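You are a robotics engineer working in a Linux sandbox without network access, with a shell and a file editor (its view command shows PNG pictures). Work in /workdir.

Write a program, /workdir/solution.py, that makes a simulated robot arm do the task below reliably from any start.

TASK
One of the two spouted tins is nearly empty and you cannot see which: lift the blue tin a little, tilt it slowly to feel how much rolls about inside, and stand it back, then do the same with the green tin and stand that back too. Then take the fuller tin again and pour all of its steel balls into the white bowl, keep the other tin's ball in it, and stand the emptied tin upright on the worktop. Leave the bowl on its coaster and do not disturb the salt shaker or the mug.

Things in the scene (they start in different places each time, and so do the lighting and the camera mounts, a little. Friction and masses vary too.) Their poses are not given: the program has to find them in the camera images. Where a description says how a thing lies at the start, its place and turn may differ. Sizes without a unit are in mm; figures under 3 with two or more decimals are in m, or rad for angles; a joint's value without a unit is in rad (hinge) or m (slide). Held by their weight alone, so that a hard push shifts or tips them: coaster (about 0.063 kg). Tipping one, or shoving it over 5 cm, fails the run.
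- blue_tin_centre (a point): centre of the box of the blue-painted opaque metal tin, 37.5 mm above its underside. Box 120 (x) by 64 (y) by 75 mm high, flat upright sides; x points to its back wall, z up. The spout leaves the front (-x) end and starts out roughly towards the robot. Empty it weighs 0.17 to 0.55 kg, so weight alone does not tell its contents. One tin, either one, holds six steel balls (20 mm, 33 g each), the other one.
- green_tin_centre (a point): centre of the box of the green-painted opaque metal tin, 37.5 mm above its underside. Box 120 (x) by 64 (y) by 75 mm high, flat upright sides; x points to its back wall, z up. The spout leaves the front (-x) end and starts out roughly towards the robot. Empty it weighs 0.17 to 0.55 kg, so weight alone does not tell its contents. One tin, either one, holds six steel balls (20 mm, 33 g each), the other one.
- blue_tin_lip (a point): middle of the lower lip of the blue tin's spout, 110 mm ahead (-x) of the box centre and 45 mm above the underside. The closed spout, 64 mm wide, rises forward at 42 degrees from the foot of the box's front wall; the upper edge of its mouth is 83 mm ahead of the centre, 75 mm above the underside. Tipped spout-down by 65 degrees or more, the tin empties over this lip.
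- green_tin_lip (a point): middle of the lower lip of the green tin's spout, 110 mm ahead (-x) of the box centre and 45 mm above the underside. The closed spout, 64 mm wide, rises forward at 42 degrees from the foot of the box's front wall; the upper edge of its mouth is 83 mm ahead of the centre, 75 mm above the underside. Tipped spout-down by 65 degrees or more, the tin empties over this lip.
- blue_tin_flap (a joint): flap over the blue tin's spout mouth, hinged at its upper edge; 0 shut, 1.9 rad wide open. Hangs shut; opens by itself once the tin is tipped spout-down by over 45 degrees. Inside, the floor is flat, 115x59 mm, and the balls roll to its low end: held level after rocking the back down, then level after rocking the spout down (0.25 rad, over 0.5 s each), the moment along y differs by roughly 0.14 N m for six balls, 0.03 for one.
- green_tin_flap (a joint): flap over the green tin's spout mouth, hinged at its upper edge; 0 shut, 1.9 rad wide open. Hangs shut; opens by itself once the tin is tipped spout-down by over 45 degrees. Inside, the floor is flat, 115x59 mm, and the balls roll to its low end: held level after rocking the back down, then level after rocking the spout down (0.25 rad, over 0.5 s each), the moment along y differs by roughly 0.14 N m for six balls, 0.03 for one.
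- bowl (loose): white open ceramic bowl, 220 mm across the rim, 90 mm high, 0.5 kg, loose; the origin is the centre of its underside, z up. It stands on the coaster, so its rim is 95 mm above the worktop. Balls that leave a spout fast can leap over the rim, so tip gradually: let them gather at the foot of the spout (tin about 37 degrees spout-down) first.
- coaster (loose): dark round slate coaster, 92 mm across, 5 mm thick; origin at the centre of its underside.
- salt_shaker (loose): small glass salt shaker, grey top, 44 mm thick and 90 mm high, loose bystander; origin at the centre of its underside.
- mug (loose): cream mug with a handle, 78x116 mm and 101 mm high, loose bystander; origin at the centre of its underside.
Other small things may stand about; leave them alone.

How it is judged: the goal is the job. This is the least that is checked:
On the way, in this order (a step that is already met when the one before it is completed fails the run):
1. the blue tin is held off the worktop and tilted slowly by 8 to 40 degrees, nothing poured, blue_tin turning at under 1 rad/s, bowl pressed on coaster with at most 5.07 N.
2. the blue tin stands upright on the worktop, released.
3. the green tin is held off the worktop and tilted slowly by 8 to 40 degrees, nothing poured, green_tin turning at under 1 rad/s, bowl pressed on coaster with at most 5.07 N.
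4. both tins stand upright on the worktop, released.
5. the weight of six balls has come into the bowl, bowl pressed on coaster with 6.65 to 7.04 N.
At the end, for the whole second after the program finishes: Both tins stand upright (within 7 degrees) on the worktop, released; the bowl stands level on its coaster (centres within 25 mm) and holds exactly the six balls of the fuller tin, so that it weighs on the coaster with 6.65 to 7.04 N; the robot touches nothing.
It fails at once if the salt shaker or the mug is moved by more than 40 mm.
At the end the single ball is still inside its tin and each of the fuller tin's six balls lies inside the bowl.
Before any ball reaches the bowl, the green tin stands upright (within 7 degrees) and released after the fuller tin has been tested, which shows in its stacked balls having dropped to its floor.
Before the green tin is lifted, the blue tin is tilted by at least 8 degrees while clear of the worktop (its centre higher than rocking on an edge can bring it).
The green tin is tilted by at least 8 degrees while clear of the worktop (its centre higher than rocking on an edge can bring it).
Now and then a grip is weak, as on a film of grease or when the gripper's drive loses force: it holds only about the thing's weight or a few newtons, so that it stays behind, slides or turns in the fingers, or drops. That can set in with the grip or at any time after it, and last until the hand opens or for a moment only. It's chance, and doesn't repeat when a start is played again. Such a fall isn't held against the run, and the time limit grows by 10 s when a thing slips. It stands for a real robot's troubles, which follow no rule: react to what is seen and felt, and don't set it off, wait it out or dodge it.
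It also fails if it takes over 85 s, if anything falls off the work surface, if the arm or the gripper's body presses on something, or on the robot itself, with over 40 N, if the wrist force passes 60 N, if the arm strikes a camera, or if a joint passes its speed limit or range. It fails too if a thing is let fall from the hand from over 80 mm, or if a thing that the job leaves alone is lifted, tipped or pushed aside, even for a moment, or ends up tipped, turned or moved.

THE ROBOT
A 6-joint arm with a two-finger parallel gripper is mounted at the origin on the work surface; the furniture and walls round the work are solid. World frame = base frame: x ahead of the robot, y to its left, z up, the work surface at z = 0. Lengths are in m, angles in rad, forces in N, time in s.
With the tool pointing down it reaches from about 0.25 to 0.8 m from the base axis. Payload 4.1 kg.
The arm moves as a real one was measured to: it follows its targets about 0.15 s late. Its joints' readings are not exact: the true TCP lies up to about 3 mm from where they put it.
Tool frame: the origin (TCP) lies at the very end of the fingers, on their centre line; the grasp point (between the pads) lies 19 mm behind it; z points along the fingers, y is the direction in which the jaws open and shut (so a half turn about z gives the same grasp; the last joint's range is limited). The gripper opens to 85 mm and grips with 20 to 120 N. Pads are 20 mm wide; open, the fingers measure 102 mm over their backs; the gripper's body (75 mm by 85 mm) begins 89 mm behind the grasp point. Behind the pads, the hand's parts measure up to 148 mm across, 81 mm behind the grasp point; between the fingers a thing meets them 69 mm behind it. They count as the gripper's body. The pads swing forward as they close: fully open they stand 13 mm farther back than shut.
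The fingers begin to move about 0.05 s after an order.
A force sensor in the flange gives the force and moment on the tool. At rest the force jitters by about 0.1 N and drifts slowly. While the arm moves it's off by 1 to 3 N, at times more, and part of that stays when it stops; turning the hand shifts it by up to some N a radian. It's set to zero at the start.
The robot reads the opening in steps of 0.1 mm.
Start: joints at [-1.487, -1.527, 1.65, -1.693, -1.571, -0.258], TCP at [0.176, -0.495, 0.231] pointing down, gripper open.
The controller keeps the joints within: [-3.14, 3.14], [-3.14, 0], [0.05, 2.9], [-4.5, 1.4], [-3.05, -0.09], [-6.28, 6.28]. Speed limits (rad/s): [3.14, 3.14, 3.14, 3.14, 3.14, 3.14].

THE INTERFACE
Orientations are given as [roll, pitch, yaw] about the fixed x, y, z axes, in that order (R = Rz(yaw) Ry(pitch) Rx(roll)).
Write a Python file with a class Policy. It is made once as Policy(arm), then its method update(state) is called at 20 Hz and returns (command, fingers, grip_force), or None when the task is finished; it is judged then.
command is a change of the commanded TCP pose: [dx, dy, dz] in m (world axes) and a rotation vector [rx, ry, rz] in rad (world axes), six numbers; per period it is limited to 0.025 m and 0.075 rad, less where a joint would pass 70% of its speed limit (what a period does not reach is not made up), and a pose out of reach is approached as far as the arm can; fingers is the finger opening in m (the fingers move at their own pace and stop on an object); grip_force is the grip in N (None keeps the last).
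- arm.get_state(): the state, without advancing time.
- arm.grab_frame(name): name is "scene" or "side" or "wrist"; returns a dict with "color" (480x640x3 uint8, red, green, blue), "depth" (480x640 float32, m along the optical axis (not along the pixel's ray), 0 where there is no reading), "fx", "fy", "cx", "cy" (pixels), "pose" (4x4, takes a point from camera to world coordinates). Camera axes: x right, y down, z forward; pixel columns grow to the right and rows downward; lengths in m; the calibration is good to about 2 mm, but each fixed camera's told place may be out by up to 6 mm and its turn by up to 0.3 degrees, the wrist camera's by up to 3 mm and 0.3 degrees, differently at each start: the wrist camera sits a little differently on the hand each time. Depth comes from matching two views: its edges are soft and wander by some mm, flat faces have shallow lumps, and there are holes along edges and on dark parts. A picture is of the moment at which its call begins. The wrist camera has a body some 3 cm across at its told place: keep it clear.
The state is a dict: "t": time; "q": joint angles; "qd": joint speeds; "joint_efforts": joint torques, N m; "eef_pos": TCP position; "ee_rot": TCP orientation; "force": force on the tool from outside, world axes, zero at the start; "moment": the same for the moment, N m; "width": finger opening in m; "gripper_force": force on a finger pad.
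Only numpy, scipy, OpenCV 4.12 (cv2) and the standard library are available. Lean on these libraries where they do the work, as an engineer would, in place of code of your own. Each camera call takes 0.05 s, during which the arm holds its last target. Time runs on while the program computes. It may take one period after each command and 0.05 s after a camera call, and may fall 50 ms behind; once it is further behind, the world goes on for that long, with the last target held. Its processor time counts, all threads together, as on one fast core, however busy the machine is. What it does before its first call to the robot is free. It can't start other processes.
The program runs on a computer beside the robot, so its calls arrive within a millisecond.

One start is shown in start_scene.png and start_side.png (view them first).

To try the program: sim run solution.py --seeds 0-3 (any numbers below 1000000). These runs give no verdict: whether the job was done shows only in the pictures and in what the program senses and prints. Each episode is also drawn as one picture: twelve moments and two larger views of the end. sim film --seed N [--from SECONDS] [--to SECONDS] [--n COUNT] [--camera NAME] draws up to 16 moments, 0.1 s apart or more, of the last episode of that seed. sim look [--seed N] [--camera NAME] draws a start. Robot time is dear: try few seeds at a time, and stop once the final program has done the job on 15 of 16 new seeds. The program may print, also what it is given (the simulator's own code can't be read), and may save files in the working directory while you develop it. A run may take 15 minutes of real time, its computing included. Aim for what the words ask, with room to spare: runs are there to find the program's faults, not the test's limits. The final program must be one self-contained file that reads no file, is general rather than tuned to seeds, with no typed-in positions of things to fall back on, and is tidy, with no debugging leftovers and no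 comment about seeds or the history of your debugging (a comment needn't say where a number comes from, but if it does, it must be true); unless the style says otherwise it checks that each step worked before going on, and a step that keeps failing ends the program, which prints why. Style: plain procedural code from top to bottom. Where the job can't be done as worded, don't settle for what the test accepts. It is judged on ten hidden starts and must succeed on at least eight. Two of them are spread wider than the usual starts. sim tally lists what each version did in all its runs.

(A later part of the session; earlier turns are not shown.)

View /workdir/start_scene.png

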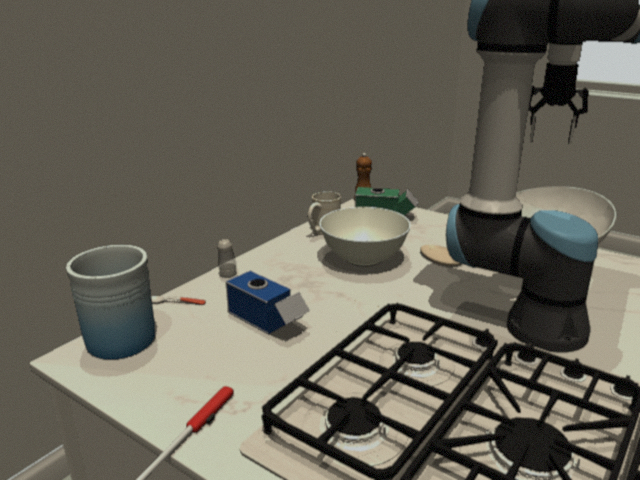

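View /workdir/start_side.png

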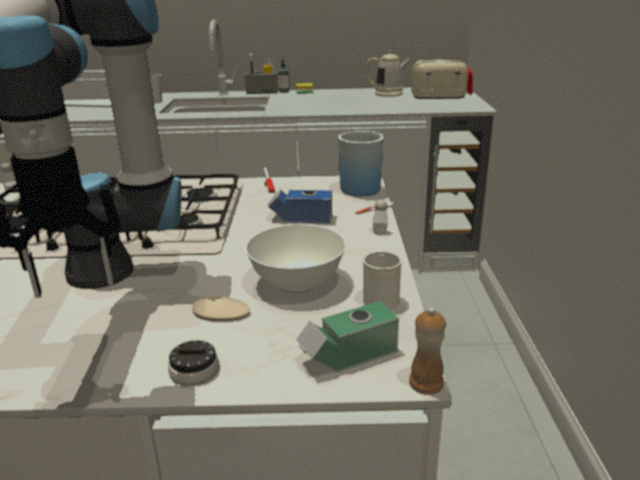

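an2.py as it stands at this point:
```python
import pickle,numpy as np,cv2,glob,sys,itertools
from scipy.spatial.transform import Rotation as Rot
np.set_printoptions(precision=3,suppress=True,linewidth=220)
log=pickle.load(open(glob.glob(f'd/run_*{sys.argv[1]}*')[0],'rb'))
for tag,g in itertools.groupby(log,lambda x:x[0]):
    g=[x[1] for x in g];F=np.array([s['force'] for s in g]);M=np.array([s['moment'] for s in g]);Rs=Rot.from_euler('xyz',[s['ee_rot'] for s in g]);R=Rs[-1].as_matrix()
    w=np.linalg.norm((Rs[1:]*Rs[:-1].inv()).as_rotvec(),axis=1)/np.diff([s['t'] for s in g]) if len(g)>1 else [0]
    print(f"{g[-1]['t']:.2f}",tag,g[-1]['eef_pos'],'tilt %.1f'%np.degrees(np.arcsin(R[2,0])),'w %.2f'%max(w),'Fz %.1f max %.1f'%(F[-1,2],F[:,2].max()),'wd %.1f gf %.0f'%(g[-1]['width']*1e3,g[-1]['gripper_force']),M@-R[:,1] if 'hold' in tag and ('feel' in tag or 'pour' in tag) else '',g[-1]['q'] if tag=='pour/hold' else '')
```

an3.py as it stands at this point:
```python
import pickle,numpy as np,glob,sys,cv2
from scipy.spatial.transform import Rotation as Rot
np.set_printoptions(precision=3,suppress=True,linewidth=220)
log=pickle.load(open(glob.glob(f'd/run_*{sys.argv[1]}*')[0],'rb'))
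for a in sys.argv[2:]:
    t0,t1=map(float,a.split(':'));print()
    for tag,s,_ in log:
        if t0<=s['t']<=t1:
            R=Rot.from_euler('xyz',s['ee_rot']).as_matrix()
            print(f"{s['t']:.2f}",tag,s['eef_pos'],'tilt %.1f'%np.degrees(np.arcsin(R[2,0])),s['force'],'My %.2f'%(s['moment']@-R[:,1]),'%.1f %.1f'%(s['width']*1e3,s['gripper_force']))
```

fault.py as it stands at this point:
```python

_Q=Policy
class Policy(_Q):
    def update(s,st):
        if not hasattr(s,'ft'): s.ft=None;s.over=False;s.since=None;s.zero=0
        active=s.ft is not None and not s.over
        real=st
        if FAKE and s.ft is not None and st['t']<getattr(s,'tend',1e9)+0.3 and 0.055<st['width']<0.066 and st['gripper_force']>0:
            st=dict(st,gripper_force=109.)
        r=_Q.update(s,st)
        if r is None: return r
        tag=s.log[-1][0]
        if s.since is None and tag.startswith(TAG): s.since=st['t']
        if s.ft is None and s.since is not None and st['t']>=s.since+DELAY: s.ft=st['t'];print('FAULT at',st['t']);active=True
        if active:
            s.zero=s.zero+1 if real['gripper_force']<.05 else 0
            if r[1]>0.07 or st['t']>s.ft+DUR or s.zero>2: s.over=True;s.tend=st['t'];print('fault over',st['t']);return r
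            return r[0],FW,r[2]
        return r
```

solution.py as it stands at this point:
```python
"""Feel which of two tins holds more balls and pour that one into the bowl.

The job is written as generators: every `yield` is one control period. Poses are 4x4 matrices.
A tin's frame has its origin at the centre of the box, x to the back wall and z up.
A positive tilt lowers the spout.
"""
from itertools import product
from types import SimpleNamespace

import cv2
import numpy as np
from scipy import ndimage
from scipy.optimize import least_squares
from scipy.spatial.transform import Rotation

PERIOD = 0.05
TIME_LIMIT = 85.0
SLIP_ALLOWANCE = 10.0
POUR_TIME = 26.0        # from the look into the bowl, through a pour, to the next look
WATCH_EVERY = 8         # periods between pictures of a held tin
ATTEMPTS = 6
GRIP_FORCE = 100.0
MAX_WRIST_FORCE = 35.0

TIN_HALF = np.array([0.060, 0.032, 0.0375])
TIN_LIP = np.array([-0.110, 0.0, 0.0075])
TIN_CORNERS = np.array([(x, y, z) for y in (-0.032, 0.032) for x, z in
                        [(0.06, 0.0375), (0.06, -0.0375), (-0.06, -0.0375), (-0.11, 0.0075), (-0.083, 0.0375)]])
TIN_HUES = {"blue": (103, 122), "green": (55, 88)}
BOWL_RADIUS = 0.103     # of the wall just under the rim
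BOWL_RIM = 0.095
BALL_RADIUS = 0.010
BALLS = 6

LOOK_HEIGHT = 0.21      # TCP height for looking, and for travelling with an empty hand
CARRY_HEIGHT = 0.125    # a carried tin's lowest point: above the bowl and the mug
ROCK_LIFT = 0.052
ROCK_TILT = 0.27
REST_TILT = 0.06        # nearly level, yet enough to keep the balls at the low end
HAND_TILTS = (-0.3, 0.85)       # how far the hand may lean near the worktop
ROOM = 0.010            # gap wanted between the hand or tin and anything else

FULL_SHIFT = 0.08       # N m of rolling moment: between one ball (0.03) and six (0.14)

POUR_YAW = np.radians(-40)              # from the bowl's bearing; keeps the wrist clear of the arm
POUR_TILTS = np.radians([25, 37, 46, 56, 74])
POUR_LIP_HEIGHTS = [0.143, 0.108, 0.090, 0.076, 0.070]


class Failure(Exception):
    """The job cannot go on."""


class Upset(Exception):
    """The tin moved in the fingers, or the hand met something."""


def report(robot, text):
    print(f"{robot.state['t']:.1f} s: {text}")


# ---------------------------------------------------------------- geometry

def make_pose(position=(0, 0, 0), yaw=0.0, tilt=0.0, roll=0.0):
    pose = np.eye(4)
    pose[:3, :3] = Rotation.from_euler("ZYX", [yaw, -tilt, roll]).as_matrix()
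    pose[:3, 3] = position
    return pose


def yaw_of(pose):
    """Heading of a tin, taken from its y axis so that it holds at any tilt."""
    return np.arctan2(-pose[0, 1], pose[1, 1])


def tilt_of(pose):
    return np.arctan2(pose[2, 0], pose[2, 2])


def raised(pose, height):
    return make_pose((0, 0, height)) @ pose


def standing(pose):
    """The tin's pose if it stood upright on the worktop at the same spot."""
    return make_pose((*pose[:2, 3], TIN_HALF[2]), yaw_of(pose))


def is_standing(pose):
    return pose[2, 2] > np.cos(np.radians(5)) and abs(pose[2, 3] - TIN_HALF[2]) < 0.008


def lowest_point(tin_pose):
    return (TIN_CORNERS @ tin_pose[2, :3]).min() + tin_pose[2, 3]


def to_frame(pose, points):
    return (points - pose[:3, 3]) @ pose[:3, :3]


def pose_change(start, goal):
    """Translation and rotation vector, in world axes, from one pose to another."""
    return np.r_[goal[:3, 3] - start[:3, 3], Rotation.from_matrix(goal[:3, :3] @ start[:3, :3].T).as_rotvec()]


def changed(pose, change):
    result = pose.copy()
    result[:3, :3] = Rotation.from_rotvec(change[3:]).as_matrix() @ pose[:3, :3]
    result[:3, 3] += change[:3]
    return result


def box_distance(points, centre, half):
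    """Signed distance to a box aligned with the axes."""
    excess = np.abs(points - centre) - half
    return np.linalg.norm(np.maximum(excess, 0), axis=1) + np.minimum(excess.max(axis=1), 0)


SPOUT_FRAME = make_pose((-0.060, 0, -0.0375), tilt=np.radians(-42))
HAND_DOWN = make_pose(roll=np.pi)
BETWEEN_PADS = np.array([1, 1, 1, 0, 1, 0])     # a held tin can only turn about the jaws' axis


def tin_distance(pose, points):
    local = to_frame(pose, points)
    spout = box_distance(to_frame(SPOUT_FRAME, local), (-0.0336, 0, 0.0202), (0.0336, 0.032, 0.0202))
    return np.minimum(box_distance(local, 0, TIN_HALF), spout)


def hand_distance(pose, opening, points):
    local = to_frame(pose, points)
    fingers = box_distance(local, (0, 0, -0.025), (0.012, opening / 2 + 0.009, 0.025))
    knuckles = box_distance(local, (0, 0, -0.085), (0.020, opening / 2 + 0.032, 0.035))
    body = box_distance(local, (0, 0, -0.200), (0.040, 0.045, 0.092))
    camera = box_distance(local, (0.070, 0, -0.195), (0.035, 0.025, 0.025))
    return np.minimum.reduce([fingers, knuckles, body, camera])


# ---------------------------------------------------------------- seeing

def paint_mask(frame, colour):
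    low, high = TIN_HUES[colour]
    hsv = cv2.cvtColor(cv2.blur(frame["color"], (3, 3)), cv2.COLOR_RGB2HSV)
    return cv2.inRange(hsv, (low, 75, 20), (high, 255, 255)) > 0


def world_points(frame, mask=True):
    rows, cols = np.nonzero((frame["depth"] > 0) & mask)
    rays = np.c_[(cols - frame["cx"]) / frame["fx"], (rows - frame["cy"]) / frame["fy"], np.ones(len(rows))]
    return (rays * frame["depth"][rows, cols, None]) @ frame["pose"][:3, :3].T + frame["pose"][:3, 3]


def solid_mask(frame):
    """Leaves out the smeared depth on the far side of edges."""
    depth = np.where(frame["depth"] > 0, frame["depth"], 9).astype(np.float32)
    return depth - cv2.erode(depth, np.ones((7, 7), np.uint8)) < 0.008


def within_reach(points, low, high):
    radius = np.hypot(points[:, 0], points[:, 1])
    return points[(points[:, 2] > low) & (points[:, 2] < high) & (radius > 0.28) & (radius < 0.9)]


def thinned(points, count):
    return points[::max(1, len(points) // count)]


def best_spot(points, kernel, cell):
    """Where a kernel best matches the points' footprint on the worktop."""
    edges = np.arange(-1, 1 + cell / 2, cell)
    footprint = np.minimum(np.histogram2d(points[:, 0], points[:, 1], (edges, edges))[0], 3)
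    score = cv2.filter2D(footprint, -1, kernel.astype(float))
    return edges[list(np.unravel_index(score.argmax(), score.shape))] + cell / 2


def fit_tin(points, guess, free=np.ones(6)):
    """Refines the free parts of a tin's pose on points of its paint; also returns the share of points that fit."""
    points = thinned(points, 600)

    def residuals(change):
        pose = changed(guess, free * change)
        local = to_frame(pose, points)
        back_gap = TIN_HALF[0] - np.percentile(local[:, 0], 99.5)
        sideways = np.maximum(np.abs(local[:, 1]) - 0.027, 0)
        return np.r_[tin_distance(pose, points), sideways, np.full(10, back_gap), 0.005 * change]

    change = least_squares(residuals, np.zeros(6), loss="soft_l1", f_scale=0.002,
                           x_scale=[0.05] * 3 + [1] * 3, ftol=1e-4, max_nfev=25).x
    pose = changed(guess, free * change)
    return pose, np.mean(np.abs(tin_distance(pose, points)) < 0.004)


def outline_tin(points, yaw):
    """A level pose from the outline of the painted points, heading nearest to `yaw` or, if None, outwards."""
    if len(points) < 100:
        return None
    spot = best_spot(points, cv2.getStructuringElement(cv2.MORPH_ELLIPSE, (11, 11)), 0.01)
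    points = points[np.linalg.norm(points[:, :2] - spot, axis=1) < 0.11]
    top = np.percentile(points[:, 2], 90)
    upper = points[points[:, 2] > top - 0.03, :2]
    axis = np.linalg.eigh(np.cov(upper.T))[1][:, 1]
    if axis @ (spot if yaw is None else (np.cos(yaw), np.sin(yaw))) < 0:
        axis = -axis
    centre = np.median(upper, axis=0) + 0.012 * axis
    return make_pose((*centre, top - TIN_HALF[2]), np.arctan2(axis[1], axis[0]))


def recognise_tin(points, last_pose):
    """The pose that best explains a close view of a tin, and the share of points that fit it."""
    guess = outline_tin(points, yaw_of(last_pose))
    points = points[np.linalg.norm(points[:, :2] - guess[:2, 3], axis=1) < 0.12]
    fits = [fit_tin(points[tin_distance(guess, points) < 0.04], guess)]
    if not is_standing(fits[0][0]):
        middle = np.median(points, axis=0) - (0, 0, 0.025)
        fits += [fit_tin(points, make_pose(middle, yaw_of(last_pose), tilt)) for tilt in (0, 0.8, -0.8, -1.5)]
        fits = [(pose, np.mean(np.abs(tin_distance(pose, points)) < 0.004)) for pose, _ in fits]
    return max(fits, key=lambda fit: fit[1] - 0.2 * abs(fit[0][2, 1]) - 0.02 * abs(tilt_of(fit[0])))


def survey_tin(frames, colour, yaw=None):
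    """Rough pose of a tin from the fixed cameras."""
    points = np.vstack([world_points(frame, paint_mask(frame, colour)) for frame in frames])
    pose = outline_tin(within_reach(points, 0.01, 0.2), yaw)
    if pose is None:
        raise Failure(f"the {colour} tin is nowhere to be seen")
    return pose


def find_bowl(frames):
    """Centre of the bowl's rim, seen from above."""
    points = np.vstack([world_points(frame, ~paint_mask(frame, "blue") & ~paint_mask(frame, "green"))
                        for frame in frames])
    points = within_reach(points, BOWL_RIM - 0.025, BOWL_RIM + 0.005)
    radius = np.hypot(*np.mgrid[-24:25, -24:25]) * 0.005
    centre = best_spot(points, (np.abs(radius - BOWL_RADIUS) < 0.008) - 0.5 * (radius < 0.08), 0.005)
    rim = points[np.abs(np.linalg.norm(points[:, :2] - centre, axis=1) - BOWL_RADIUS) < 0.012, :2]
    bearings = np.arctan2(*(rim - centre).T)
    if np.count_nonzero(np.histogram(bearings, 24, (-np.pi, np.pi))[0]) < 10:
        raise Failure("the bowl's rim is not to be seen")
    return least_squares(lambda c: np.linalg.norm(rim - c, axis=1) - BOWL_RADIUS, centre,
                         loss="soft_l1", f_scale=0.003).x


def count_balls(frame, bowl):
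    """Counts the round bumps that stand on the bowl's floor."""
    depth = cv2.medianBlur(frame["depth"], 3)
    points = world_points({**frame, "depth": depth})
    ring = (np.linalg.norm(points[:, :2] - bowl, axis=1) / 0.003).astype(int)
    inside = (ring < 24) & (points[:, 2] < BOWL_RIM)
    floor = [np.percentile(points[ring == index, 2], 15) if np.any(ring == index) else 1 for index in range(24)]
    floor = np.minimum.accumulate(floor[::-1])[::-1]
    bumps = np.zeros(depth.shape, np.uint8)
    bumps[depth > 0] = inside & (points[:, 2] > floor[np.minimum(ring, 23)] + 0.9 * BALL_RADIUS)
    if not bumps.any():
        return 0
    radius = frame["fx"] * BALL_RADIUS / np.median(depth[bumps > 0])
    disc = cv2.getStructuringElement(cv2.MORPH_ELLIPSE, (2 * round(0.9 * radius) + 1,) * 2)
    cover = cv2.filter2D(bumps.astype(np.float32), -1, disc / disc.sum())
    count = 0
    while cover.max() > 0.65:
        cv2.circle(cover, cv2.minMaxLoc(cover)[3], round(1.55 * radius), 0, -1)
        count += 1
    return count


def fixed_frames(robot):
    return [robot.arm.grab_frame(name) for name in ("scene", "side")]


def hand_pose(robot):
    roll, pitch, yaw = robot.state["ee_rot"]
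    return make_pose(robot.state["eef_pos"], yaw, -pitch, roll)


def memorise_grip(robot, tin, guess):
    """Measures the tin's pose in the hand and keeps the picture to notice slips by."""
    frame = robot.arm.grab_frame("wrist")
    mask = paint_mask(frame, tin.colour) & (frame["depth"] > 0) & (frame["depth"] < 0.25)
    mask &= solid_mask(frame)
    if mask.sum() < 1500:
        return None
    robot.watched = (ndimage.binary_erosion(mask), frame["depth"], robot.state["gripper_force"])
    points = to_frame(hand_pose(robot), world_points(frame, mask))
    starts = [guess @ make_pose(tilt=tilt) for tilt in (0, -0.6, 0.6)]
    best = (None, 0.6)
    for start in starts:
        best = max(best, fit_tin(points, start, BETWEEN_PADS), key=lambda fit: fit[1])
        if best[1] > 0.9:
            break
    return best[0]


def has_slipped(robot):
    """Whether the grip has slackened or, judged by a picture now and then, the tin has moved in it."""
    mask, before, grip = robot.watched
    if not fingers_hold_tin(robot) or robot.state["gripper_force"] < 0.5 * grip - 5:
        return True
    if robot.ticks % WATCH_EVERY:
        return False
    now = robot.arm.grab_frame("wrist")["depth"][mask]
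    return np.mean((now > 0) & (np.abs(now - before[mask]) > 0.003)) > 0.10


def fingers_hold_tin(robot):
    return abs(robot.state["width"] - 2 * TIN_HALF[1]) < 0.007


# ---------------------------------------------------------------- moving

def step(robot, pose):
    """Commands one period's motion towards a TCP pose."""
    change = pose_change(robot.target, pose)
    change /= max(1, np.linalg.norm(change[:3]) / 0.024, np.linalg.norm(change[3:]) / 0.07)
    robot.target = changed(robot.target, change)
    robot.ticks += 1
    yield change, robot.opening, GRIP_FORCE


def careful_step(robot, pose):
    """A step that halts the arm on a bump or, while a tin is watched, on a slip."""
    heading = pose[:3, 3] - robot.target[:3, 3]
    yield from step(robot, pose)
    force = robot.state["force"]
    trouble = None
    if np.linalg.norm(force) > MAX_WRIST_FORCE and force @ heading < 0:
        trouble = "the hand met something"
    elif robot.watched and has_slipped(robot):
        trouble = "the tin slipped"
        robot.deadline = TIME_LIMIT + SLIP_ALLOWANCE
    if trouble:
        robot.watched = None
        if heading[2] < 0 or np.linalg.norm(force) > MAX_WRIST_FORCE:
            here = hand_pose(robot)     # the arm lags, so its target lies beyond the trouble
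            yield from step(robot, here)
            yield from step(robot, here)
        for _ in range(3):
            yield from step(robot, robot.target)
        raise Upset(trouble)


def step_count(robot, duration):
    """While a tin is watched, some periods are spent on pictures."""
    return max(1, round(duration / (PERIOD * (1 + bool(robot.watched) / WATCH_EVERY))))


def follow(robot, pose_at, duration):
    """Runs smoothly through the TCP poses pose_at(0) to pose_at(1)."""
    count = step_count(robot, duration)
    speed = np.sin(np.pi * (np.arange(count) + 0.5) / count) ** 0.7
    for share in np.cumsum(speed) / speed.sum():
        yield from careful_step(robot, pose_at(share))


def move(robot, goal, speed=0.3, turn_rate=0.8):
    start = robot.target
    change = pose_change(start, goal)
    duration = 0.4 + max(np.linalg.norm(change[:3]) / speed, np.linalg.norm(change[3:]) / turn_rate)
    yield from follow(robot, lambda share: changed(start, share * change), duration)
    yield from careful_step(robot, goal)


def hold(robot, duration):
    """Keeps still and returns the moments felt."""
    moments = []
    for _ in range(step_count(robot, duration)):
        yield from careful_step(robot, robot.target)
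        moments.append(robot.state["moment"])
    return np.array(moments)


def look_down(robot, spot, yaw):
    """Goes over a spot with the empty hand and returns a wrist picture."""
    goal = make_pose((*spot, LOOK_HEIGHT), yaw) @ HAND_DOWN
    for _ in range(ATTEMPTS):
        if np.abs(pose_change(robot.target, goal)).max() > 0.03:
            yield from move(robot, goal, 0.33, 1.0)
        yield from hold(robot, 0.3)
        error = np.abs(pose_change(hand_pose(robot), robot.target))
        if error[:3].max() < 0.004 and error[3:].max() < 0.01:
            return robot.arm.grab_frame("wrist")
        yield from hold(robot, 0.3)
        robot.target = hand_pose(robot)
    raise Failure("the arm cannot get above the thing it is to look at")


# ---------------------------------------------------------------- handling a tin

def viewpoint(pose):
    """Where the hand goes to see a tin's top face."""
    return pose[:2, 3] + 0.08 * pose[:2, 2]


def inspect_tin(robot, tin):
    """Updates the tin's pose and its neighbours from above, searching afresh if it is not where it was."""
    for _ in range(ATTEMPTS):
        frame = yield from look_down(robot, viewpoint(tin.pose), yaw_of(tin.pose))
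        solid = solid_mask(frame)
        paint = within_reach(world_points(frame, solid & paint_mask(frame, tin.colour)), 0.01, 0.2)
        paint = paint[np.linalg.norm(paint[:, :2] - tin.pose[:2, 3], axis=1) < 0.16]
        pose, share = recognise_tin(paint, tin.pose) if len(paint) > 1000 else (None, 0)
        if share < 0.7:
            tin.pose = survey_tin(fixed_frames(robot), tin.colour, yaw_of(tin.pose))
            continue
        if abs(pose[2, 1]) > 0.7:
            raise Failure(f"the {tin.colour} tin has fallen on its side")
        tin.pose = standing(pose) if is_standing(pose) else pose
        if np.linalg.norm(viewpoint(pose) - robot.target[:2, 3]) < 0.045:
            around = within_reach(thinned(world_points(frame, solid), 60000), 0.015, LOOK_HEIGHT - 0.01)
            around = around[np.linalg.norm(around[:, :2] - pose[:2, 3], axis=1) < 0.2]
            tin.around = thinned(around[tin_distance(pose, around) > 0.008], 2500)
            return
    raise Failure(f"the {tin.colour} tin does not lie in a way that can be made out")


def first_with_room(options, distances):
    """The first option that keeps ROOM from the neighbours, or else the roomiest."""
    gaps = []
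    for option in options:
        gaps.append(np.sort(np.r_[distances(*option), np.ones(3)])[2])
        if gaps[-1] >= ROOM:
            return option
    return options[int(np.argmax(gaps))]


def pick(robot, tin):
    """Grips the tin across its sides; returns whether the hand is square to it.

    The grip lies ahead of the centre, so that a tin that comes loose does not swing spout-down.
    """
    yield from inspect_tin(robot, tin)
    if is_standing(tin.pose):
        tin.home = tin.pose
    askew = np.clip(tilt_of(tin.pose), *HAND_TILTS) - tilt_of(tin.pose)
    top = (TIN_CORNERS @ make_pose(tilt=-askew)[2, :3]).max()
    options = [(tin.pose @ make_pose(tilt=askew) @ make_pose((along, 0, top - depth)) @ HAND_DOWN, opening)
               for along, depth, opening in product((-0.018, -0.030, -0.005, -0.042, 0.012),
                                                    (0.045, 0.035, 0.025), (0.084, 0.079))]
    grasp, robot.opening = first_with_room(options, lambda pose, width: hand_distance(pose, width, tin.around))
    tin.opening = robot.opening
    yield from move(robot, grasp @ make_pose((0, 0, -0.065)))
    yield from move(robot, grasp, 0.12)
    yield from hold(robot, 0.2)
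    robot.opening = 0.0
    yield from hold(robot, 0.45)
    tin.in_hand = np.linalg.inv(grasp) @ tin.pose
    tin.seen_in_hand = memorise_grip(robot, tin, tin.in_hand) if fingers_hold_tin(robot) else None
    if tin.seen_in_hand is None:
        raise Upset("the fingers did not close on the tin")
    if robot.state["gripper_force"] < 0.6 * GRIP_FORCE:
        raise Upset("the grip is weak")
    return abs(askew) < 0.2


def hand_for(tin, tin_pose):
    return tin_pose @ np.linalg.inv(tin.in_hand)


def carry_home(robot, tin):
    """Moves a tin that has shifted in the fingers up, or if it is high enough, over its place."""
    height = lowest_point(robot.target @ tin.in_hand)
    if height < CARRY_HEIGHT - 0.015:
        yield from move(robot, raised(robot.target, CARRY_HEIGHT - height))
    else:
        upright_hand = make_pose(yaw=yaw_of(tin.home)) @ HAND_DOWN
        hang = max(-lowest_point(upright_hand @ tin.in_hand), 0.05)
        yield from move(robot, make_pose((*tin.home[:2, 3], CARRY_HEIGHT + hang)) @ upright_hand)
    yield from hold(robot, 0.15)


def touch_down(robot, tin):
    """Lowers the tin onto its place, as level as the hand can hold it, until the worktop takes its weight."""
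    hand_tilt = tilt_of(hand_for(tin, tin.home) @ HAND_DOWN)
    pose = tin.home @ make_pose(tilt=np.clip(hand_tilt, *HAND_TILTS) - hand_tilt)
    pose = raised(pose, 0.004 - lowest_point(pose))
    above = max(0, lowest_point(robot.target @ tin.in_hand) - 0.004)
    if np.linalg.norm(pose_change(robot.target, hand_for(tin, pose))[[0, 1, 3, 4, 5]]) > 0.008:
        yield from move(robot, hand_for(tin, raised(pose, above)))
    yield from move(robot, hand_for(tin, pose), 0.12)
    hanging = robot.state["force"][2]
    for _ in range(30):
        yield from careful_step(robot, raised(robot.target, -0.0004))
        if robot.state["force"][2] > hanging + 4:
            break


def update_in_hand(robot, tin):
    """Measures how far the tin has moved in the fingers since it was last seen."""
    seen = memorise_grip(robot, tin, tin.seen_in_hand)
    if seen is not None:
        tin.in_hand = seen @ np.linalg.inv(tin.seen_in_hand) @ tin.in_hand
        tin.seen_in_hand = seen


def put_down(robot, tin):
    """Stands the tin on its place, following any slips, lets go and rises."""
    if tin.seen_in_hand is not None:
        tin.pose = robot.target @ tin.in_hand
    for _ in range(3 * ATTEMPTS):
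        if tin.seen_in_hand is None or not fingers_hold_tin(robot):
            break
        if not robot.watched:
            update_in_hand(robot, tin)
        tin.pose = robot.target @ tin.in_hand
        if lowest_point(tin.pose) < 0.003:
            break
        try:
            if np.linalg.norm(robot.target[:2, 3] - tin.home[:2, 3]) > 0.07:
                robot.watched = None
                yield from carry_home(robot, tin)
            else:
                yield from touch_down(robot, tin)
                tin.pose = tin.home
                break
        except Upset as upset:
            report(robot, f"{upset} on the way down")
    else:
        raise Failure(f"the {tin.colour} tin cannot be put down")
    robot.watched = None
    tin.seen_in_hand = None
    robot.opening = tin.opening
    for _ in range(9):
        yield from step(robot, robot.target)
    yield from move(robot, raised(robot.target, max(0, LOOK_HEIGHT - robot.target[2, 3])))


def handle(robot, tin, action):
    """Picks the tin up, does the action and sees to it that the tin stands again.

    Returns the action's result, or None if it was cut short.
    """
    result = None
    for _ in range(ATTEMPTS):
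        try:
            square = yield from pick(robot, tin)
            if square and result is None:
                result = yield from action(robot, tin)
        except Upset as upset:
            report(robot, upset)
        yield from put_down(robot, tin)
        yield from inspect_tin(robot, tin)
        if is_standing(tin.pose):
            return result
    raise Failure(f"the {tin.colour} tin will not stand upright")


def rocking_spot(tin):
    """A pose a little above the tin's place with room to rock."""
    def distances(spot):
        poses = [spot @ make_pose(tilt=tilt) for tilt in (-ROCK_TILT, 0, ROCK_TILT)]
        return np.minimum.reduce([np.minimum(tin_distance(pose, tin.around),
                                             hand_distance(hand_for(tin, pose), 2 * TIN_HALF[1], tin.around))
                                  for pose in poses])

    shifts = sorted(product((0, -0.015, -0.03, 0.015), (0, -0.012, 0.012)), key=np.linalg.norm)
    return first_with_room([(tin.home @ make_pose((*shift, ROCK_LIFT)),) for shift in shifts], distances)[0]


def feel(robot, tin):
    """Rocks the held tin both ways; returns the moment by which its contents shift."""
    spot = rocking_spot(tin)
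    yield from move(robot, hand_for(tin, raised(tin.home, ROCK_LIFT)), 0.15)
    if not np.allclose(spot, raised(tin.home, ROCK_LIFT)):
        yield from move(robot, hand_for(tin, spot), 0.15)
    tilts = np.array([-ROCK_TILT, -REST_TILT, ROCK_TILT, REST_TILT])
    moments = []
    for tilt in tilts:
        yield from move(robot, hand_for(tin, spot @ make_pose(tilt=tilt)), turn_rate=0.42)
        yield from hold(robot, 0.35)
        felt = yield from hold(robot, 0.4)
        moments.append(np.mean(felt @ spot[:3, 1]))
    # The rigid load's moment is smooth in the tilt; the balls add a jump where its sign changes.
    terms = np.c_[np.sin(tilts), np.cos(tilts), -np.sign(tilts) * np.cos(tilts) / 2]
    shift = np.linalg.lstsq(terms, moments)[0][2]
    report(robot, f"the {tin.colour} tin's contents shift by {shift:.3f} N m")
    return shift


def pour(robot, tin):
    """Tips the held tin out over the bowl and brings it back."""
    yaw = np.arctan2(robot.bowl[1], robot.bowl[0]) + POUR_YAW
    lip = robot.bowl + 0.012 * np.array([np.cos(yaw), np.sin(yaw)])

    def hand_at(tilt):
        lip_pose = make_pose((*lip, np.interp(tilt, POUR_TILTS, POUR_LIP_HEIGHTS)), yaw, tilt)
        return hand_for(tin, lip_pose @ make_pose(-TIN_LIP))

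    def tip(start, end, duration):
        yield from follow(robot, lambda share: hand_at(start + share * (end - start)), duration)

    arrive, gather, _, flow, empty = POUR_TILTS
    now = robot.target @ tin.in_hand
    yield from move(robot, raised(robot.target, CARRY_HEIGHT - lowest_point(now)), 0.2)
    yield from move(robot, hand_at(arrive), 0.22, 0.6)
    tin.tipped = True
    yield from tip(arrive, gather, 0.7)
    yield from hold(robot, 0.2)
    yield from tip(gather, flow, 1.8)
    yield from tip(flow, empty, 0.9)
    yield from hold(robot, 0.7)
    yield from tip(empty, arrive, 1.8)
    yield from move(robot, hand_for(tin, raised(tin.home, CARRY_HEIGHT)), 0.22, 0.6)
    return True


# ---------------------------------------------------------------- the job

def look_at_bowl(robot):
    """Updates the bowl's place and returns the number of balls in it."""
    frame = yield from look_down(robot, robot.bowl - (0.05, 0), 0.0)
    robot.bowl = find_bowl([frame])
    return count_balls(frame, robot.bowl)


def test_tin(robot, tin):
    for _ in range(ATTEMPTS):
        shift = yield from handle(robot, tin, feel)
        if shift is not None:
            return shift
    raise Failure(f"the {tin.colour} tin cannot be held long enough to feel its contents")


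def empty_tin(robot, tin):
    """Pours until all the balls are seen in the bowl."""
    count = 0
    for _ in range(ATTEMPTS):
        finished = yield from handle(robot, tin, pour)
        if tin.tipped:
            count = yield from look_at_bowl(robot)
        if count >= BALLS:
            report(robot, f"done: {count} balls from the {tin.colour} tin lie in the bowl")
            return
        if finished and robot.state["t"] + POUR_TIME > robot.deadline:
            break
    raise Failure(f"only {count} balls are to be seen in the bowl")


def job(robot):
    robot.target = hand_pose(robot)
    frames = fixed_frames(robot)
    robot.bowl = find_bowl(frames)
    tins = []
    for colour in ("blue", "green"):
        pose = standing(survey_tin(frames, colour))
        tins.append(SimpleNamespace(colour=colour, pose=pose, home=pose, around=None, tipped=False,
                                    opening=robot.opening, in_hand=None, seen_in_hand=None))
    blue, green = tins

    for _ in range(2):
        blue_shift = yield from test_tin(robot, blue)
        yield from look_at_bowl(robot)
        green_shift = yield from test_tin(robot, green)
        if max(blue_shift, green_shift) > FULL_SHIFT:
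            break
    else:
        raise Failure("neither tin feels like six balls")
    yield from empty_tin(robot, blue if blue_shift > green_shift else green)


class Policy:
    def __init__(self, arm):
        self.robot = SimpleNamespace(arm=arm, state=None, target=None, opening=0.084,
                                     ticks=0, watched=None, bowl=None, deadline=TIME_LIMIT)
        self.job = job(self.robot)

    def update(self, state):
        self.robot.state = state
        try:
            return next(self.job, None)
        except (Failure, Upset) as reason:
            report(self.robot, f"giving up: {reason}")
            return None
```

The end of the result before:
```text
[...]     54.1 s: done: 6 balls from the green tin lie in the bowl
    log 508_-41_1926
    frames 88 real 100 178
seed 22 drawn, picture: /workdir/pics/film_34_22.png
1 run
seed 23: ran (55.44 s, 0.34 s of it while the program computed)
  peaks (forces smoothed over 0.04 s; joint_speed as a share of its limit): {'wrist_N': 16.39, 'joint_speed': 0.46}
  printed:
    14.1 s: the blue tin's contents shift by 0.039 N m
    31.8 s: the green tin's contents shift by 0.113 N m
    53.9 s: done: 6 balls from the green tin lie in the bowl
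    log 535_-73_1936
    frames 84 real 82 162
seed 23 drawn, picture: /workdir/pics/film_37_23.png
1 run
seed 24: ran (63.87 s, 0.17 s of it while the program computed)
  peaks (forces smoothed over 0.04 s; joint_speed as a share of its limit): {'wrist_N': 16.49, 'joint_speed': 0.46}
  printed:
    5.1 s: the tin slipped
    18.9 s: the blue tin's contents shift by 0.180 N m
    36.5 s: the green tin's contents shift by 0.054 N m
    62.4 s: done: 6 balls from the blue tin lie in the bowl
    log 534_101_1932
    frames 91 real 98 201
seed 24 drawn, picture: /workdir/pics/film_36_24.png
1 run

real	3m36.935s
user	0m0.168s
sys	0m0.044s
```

```bash
cd /workdir; for k in 1928 1926 1936 1932; do python3 an2.py $k | grep "feel/hold" | cut -c1-6,47-58,90-; echo; done; python3 an3.py 1936 27.4:29.9 | cut -c1-6,50-
```

```text
8.42 tlt -15.5 w 0 109 [-0.981 -0.993 -0.989 -0.994 -1.005 -1.009 -0.997 -0.996 -1.007 -0.998 -0.975 -1.069 -0.996] 
10.12 ilt -3.5 w 0 109 [-0.188 -0.168 -0.153 -0.153 -0.157 -0.154 -0.164 -0.173 -0.162 -0.167 -0.159 -0.16  -0.173] 
12.07 ilt 15.4 w 0 110 [0.968 0.934 0.963 0.958 0.894 0.958 0.958 0.97  0.946 0.945 0.967 0.952 0.952] 
13.77 ilt 3.4 w 0.110 [0.143 0.134 0.138 0.154 0.148 0.127 0.145 0.098 0.149 0.141 0.147 0.15  0.196] 
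25.77 ] tilt -15.57 gf 109 [-0.811 -0.827 -0.829 -0.833 -0.841 -0.837 -0.833 -0.837 -0.827 -0.833 -0.838 -0.833 -0.833] 
27.48 ] tilt -3.5  gf 109 [-0.16  -0.175 -0.163 -0.172 -0.174 -0.174 -0.175 -0.18  -0.174 -0.172 -0.166 -0.181 -0.185] 
29.43 ] tilt 15.4  gf 109 [0.794 0.814 0.81  0.757 0.762 0.774 0.777 0.806 0.82  0.753 0.766 0.832 0.805] 
31.12 ] tilt 3.4 wgf 109 [0.156 0.154 0.136 0.137 0.137 0.141 0.132 0.137 0.133 0.144 0.127 0.147 0.13 ] 

7.45 t tilt -15.5  gf 108 [-0.68  -0.708 -0.707 -0.697 -0.695 -0.693 -0.695 -0.694 -0.693 -0.693 -0.69  -0.689 -0.693] 
9.10 t tilt -3.5 wgf 108 [-0.165 -0.154 -0.158 -0.158 -0.163 -0.168 -0.164 -0.164 -0.162 -0.165 -0.161 -0.165 -0.171] 
11.10 ] tilt 15.4  gf 109 [0.659 0.668 0.611 0.622 0.626 0.61  0.625 0.657 0.651 0.621 0.613 0.657 0.602] 
12.80 ] tilt 3.4 wgf 109 [0.125 0.115 0.12  0.113 0.122 0.123 0.119 0.121 0.116 0.111 0.117 0.124 0.122] 
25.11 ilt -15.5 w f 109 [-0.755 -0.752 -0.768 -0.735 -0.81  -0.865 -0.767 -0.757 -0.756 -0.763 -0.751 -0.755 -0.749] 
26.81 ilt -3.5 w 0 109 [-0.149 -0.14  -0.147 -0.133 -0.142 -0.141 -0.14  -0.141 -0.148 -0.145 -0.135 -0.144 -0.144] 
28.81 ilt 15.4 w 0 109 [0.771 0.563 0.639 0.774 0.691 0.684 0.689 0.681 0.686 0.686 0.687 0.683 0.68 ] 
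30.46 ilt 3.4 w 0.109 [0.084 0.094 0.097 0.1   0.033 0.074 0.089 0.112 0.087 0.098 0.099 0.101 0.09 ] 

8.65 tlt -15.5 w 0 109 [-0.772 -0.803 -0.791 -0.793 -0.788 -0.787 -0.788 -0.786 -0.791 -0.79  -0.79  -0.786 -0.795] 
10.30 ilt -3.5 w 0 109 [-0.192 -0.177 -0.174 -0.178 -0.175 -0.181 -0.182 -0.175 -0.181 -0.176 -0.174 -0.177 -0.181] 
12.30 ilt 15.4 w 0 109 [0.779 0.788 0.757 0.734 0.745 0.749 0.747 0.793 0.785 0.752 0.747 0.794 0.743] 
14.00 ilt 3.4 w 0.109 [0.164 0.131 0.14  0.145 0.142 0.147 0.151 0.142 0.142 0.144 0.15  0.139 0.14 ] 
26.44 ] tilt -15.57 gf 109 [-0.802 -0.802 -0.934 -0.824 -0.819 -0.818 -0.826 -0.818 -0.819 -0.816 -0.821 -0.817 -0.831] 
28.09 ] tilt -3.5  gf 109 [-0.126 -0.114 -0.122 -0.097 -0.107 -0.109 -0.111 -0.113 -0.123 -0.105 -0.108 -0.102 -0.113] 
30.09 ] tilt 15.4  gf 110 [0.936 0.823 0.836 0.826 0.817 0.826 0.821 0.822 0.828 0.817 0.824 0.828 0.828] 
31.79 ] tilt 3.4 wgf 110 [0.197 0.143 0.153 0.135 0.152 0.155 0.16  0.158 0.145 0.156 0.146 0.23  0.214] 

13.45 ] tilt -15.57 gf 109 [-0.911 -0.931 -0.931 -0.94  -0.932 -0.933 -0.927 -0.938 -0.928 -0.943 -0.924 -0.937 -0.929] 
15.15 ] tilt -3.5  gf 109 [-0.179 -0.157 -0.16  -0.155 -0.17  -0.161 -0.162 -0.155 -0.156 -0.154 -0.155 -0.168 -0.16 ] 
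17.10 ] tilt 15.4  gf 110 [0.736 0.865 0.879 0.912 0.886 0.855 0.892 0.889 0.888 0.907 0.887 0.901 0.906] 
18.80 ] tilt 3.3 wgf 110 [0.116 0.119 0.122 0.113 0.115 0.108 0.102 0.109 0.109 0.112 0.106 0.117 0.115] 
31.10 ilt -15.5 w f 108 [-0.71  -0.716 -0.718 -0.714 -0.728 -0.718 -0.722 -0.718 -0.727 -0.716 -0.713 -0.718 -0.724] 
32.80 ilt -3.5 w 0 108 [-0.169 -0.166 -0.155 -0.16  -0.161 -0.164 -0.161 -0.161 -0.165 -0.168 -0.164 -0.16  -0.16 ] 
34.75 ilt 15.4 w 0 109 [0.692 0.702 0.584 0.662 0.662 0.664 0.797 0.701 0.697 0.653 0.655 0.702 0.685] 
36.45 ilt 3.4 w 0.109 [0.098 0.111 0.113 0.113 0.109 0.115 0.106 0.107 0.112 0.106 0.118 0.109 0.11 ] 


27.44 ilt -4.2 [-2.399  3.171 -5.832] My -0.13 60.7 108.9
27.49 ilt -3.9 [-2.539  3.113 -5.465] My -0.11 60.7 108.9
27.54 ilt -3.7 [-2.724  3.448 -5.866] My -0.12 60.7 108.9
27.59 ilt -3.6 [-2.6    3.556 -5.768] My -0.10 60.7 108.9
27.64 ilt -3.6 [-2.842  3.245 -5.407] My -0.11 60.7 108.9
27.74 ilt -3.5 [-2.834  3.174 -5.536] My -0.11 60.7 108.9
27.79 ilt -3.5 [-2.615  3.295 -5.491] My -0.11 60.7 108.9
27.84 ilt -3.5 [-2.849  3.319 -5.655] My -0.11 60.7 108.9
27.89 ilt -3.5 [-2.566  3.149 -5.529] My -0.12 60.7 108.9
27.94 ilt -3.5 [-2.587  3.391 -5.587] My -0.11 60.7 108.9
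27.99 ilt -3.5 [-2.535  3.313 -5.936] My -0.11 60.7 108.9
28.04 ilt -3.5 [-2.721  3.182 -5.514] My -0.10 60.7 108.9
28.09 ilt -3.5 [-2.643  3.257 -5.691] My -0.11 60.7 108.9
28.19 ilt -3.5 [-2.669  3.039 -5.72 ] My -0.11 60.7 108.9
28.24 ilt -3.5 [-2.351  3.217 -5.648] My -0.11 60.7 108.9
28.29 ilt -3.5 [-2.414  3.237 -5.593] My -0.12 60.7 108.9
28.34 ilt -3.3 [-2.269  3.399 -5.947] My -0.12 60.7 108.9
28.39 ilt -3.0 [-2.311  3.072 -5.496] My -0.12 60.7 108.9
28.44 ilt -2.5 [-2.457  3.008 -5.623] My -0.08 60.7 108.9
28.49 ilt -1.9 [-2.251  2.826 -5.61 ] My -0.04 60.7 108.9
28.54 ilt -1.1 [-2.377  2.714 -5.995] My 0.02 60.7 108.9
28.64 ilt 0.5 [-2.916  3.022 -5.607] My 0.17 60.7 108.9
28.69 ilt 1.3 [-1.981  2.384 -5.627] My 0.15 60.7 108.9
28.74 ilt 2.2 [-2.386  2.639 -5.774] My 0.19 60.7 108.9
28.79 ilt 3.2 [-2.216  3.177 -5.427] My 0.25 60.7 108.9
28.84 ilt 4.3 [-2.697  2.92  -4.701] My 0.31 60.7 108.9
28.89 ilt 5.5 [-2.392  2.934 -4.855] My 0.38 60.7 108.9
28.94 ilt 6.8 [-2.173  2.905 -5.055] My 0.45 60.7 108.9
28.99 ilt 8.0 [-2.061  3.371 -5.084] My 0.49 60.7 108.9
29.09 ilt 10.1 [-2.05   3.436 -5.538] My 0.64 60.7 108.9
29.14 ilt 10.9 [-2.065  3.491 -5.102] My 0.59 60.7 108.9
29.19 ilt 11.7 [-2.513  3.107 -5.211] My 0.61 60.7 108.9
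29.24 ilt 12.5 [-2.215  3.171 -5.497] My 0.77 60.7 109.2
29.29 ilt 13.3 [-2.949  3.742 -5.049] My 0.89 60.5 109.6
29.34 ilt 14.0 [-3.225  3.723 -4.845] My 0.92 60.5 109.7
29.39 ilt 14.5 [-3.261  3.135 -5.127] My 0.94 60.5 109.8
29.44 ilt 14.9 [-2.455  3.217 -5.496] My 0.82 60.5 109.8
29.54 ilt 15.2 [-2.063  2.904 -5.44 ] My 0.84 60.5 109.8
29.59 ilt 15.3 [-2.205  3.367 -5.192] My 0.83 60.5 109.8
29.64 ilt 15.3 [-2.567  3.056 -5.291] My 0.82 60.5 109.8
29.69 ilt 15.4 [-2.305  3.101 -5.205] My 0.83 60.5 109.8
29.74 ilt 15.4 [-2.13   2.795 -5.331] My 0.82 60.5 109.8
29.79 ilt 15.4 [-1.986  2.975 -5.418] My 0.82 60.5 109.8
29.84 ilt 15.4 [-2.161  3.127 -5.571] My 0.83 60.5 109.8
29.89 ilt 15.4 [-1.972  2.921 -5.354] My 0.82 60.5 109.8
```

```bash
cd /workdir; python3 - <<'E'
s=open('solution.py').read()
def rep(a,b):
    global s
    assert a in s,a
    s=s.replace(a,b)
def block(a,b,new):
    global s
    i=s.index(a);j=s.index(b,i);s=s[:i]+new+s[j:]
rep("ROCK_TILT = 0.27","ROCK_TILT = 0.30");rep("turn_rate=0.42)","turn_rate=0.5)")
rep("felt = yield from hold(robot, 0.4)","felt = yield from hold(robot, 0.6 if tilt > 0 else 0.4)")
block("FULL_SHIFT =","\n","LEAST_CONTRAST = 0.02   # N m between the tins' rolling moments; five balls more give about 0.11")
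block("    for _ in range(2):\n        blue_shift","    yield from empty_tin",'''    blue_shift = yield from test_tin(robot, blue)
    yield from look_at_bowl(robot)
    green_shift = yield from test_tin(robot, green)
    if abs(blue_shift - green_shift) < LEAST_CONTRAST:
        raise Failure("the tins feel alike, so there is no telling which to pour")
''')
open('solution.py','w').write(s)
E
sed -i 's/tag.startswith(TAG)/TAG in tag/' fault.py
mk(){ (cat solution.py wrap.py; echo "TAG,DELAY,DUR,FW,FAKE='$2',$3,$4,$5,$6"; cat fault.py) > f_$1.py; }
rm -rf d/fr_* d/run_*
mk A pour/tip 1.5 99 0.0640 1; mk B pour/tip 1.5 99 0.0637 1; mk C pour/move 1.3 99 0.06382 1; mk D pour/tip 2.8 0.15 0.0639 1
time (sim run f_A.py --seeds 21 > oA & sim run f_B.py --seeds 22 > oB & sim run f_C.py --seeds 23 > oC & sim run f_D.py --seeds 24 > oD & wait); cat oA oB oC oD
```

```text
seed 21: ran (78.17 s, 0.67 s of it while the program computed)
  peaks (forces smoothed over 0.04 s; joint_speed as a share of its limit): {'wrist_N': 18.76, 'joint_speed': 0.49}
  printed:
    14.2 s: the blue tin's contents shift by 0.152 N m
    25.8 s: the tin slipped
    41.0 s: the green tin's contents shift by 0.066 N m
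    FAULT at 54.0833
    fault over 54.4333
    54.6 s: the tin slipped
    76.6 s: done: 6 balls from the blue tin lie in the bowl
    log 509_-30_2092
    frames 114 real 102 253
seed 21 drawn, picture: /workdir/pics/film_38_21.png
1 run
seed 22: stopped at 75.68 s: the force at the wrist passed 60 N (75.68 s, 1.22 s of it while the program computed)
  peaks (forces smoothed over 0.04 s; joint_speed as a share of its limit): {'wrist_N': 61.14, 'joint_speed': 0.27}
  printed:
    13.1 s: the blue tin's contents shift by 0.017 N m
    31.2 s: the green tin's contents shift by 0.114 N m
    FAULT at 42.6667
    43.4 s: the tin slipped
    fault over 46.0167
    53.8 s: the fingers did not close on the tin
    59.2 s: the fingers did not close on the tin
    65.2 s: the fingers did not close on the tin
    70.7 s: the fingers did not close on the tin
seed 22 drawn, picture: /workdir/pics/film_41_22.png
1 run
seed 23: ran (71.9 s, 0.25 s of it while the program computed)
  peaks (forces smoothed over 0.04 s; joint_speed as a share of its limit): {'wrist_N': 22.55, 'joint_speed': 0.45}
  printed:
    14.3 s: the blue tin's contents shift by 0.028 N m
    32.9 s: the green tin's contents shift by 0.151 N m
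    39.4 s: the grip is weak
    FAULT at 45.4083
    45.8 s: the tin slipped
    fault over 45.8083
    70.4 s: giving up: only 5 balls are to be seen in the bowl
    log 535_-74_2091
    frames 97 real 102 222
seed 23 drawn, picture: /workdir/pics/film_39_23.png
1 run
seed 24: ran (56.0 s, 0.2 s of it while the program computed)
  peaks (forces smoothed over 0.04 s; joint_speed as a share of its limit): {'wrist_N': 16.31, 'joint_speed': 0.43}
  printed:
    13.1 s: the blue tin's contents shift by 0.192 N m
    31.1 s: the green tin's contents shift by 0.042 N m
    FAULT at 46.05
    fault over 46.2
    46.5 s: the tin slipped
    50.0 s: the tin slipped on the way down
    54.5 s: done: 6 balls from the blue tin lie in the bowl
    log 534_101_2099
    frames 78 real 95 200
seed 24 drawn, picture: /workdir/pics/film_40_24.png
1 run

real	4m23.537s
user	0m0.192s
sys	0m0.031s
```

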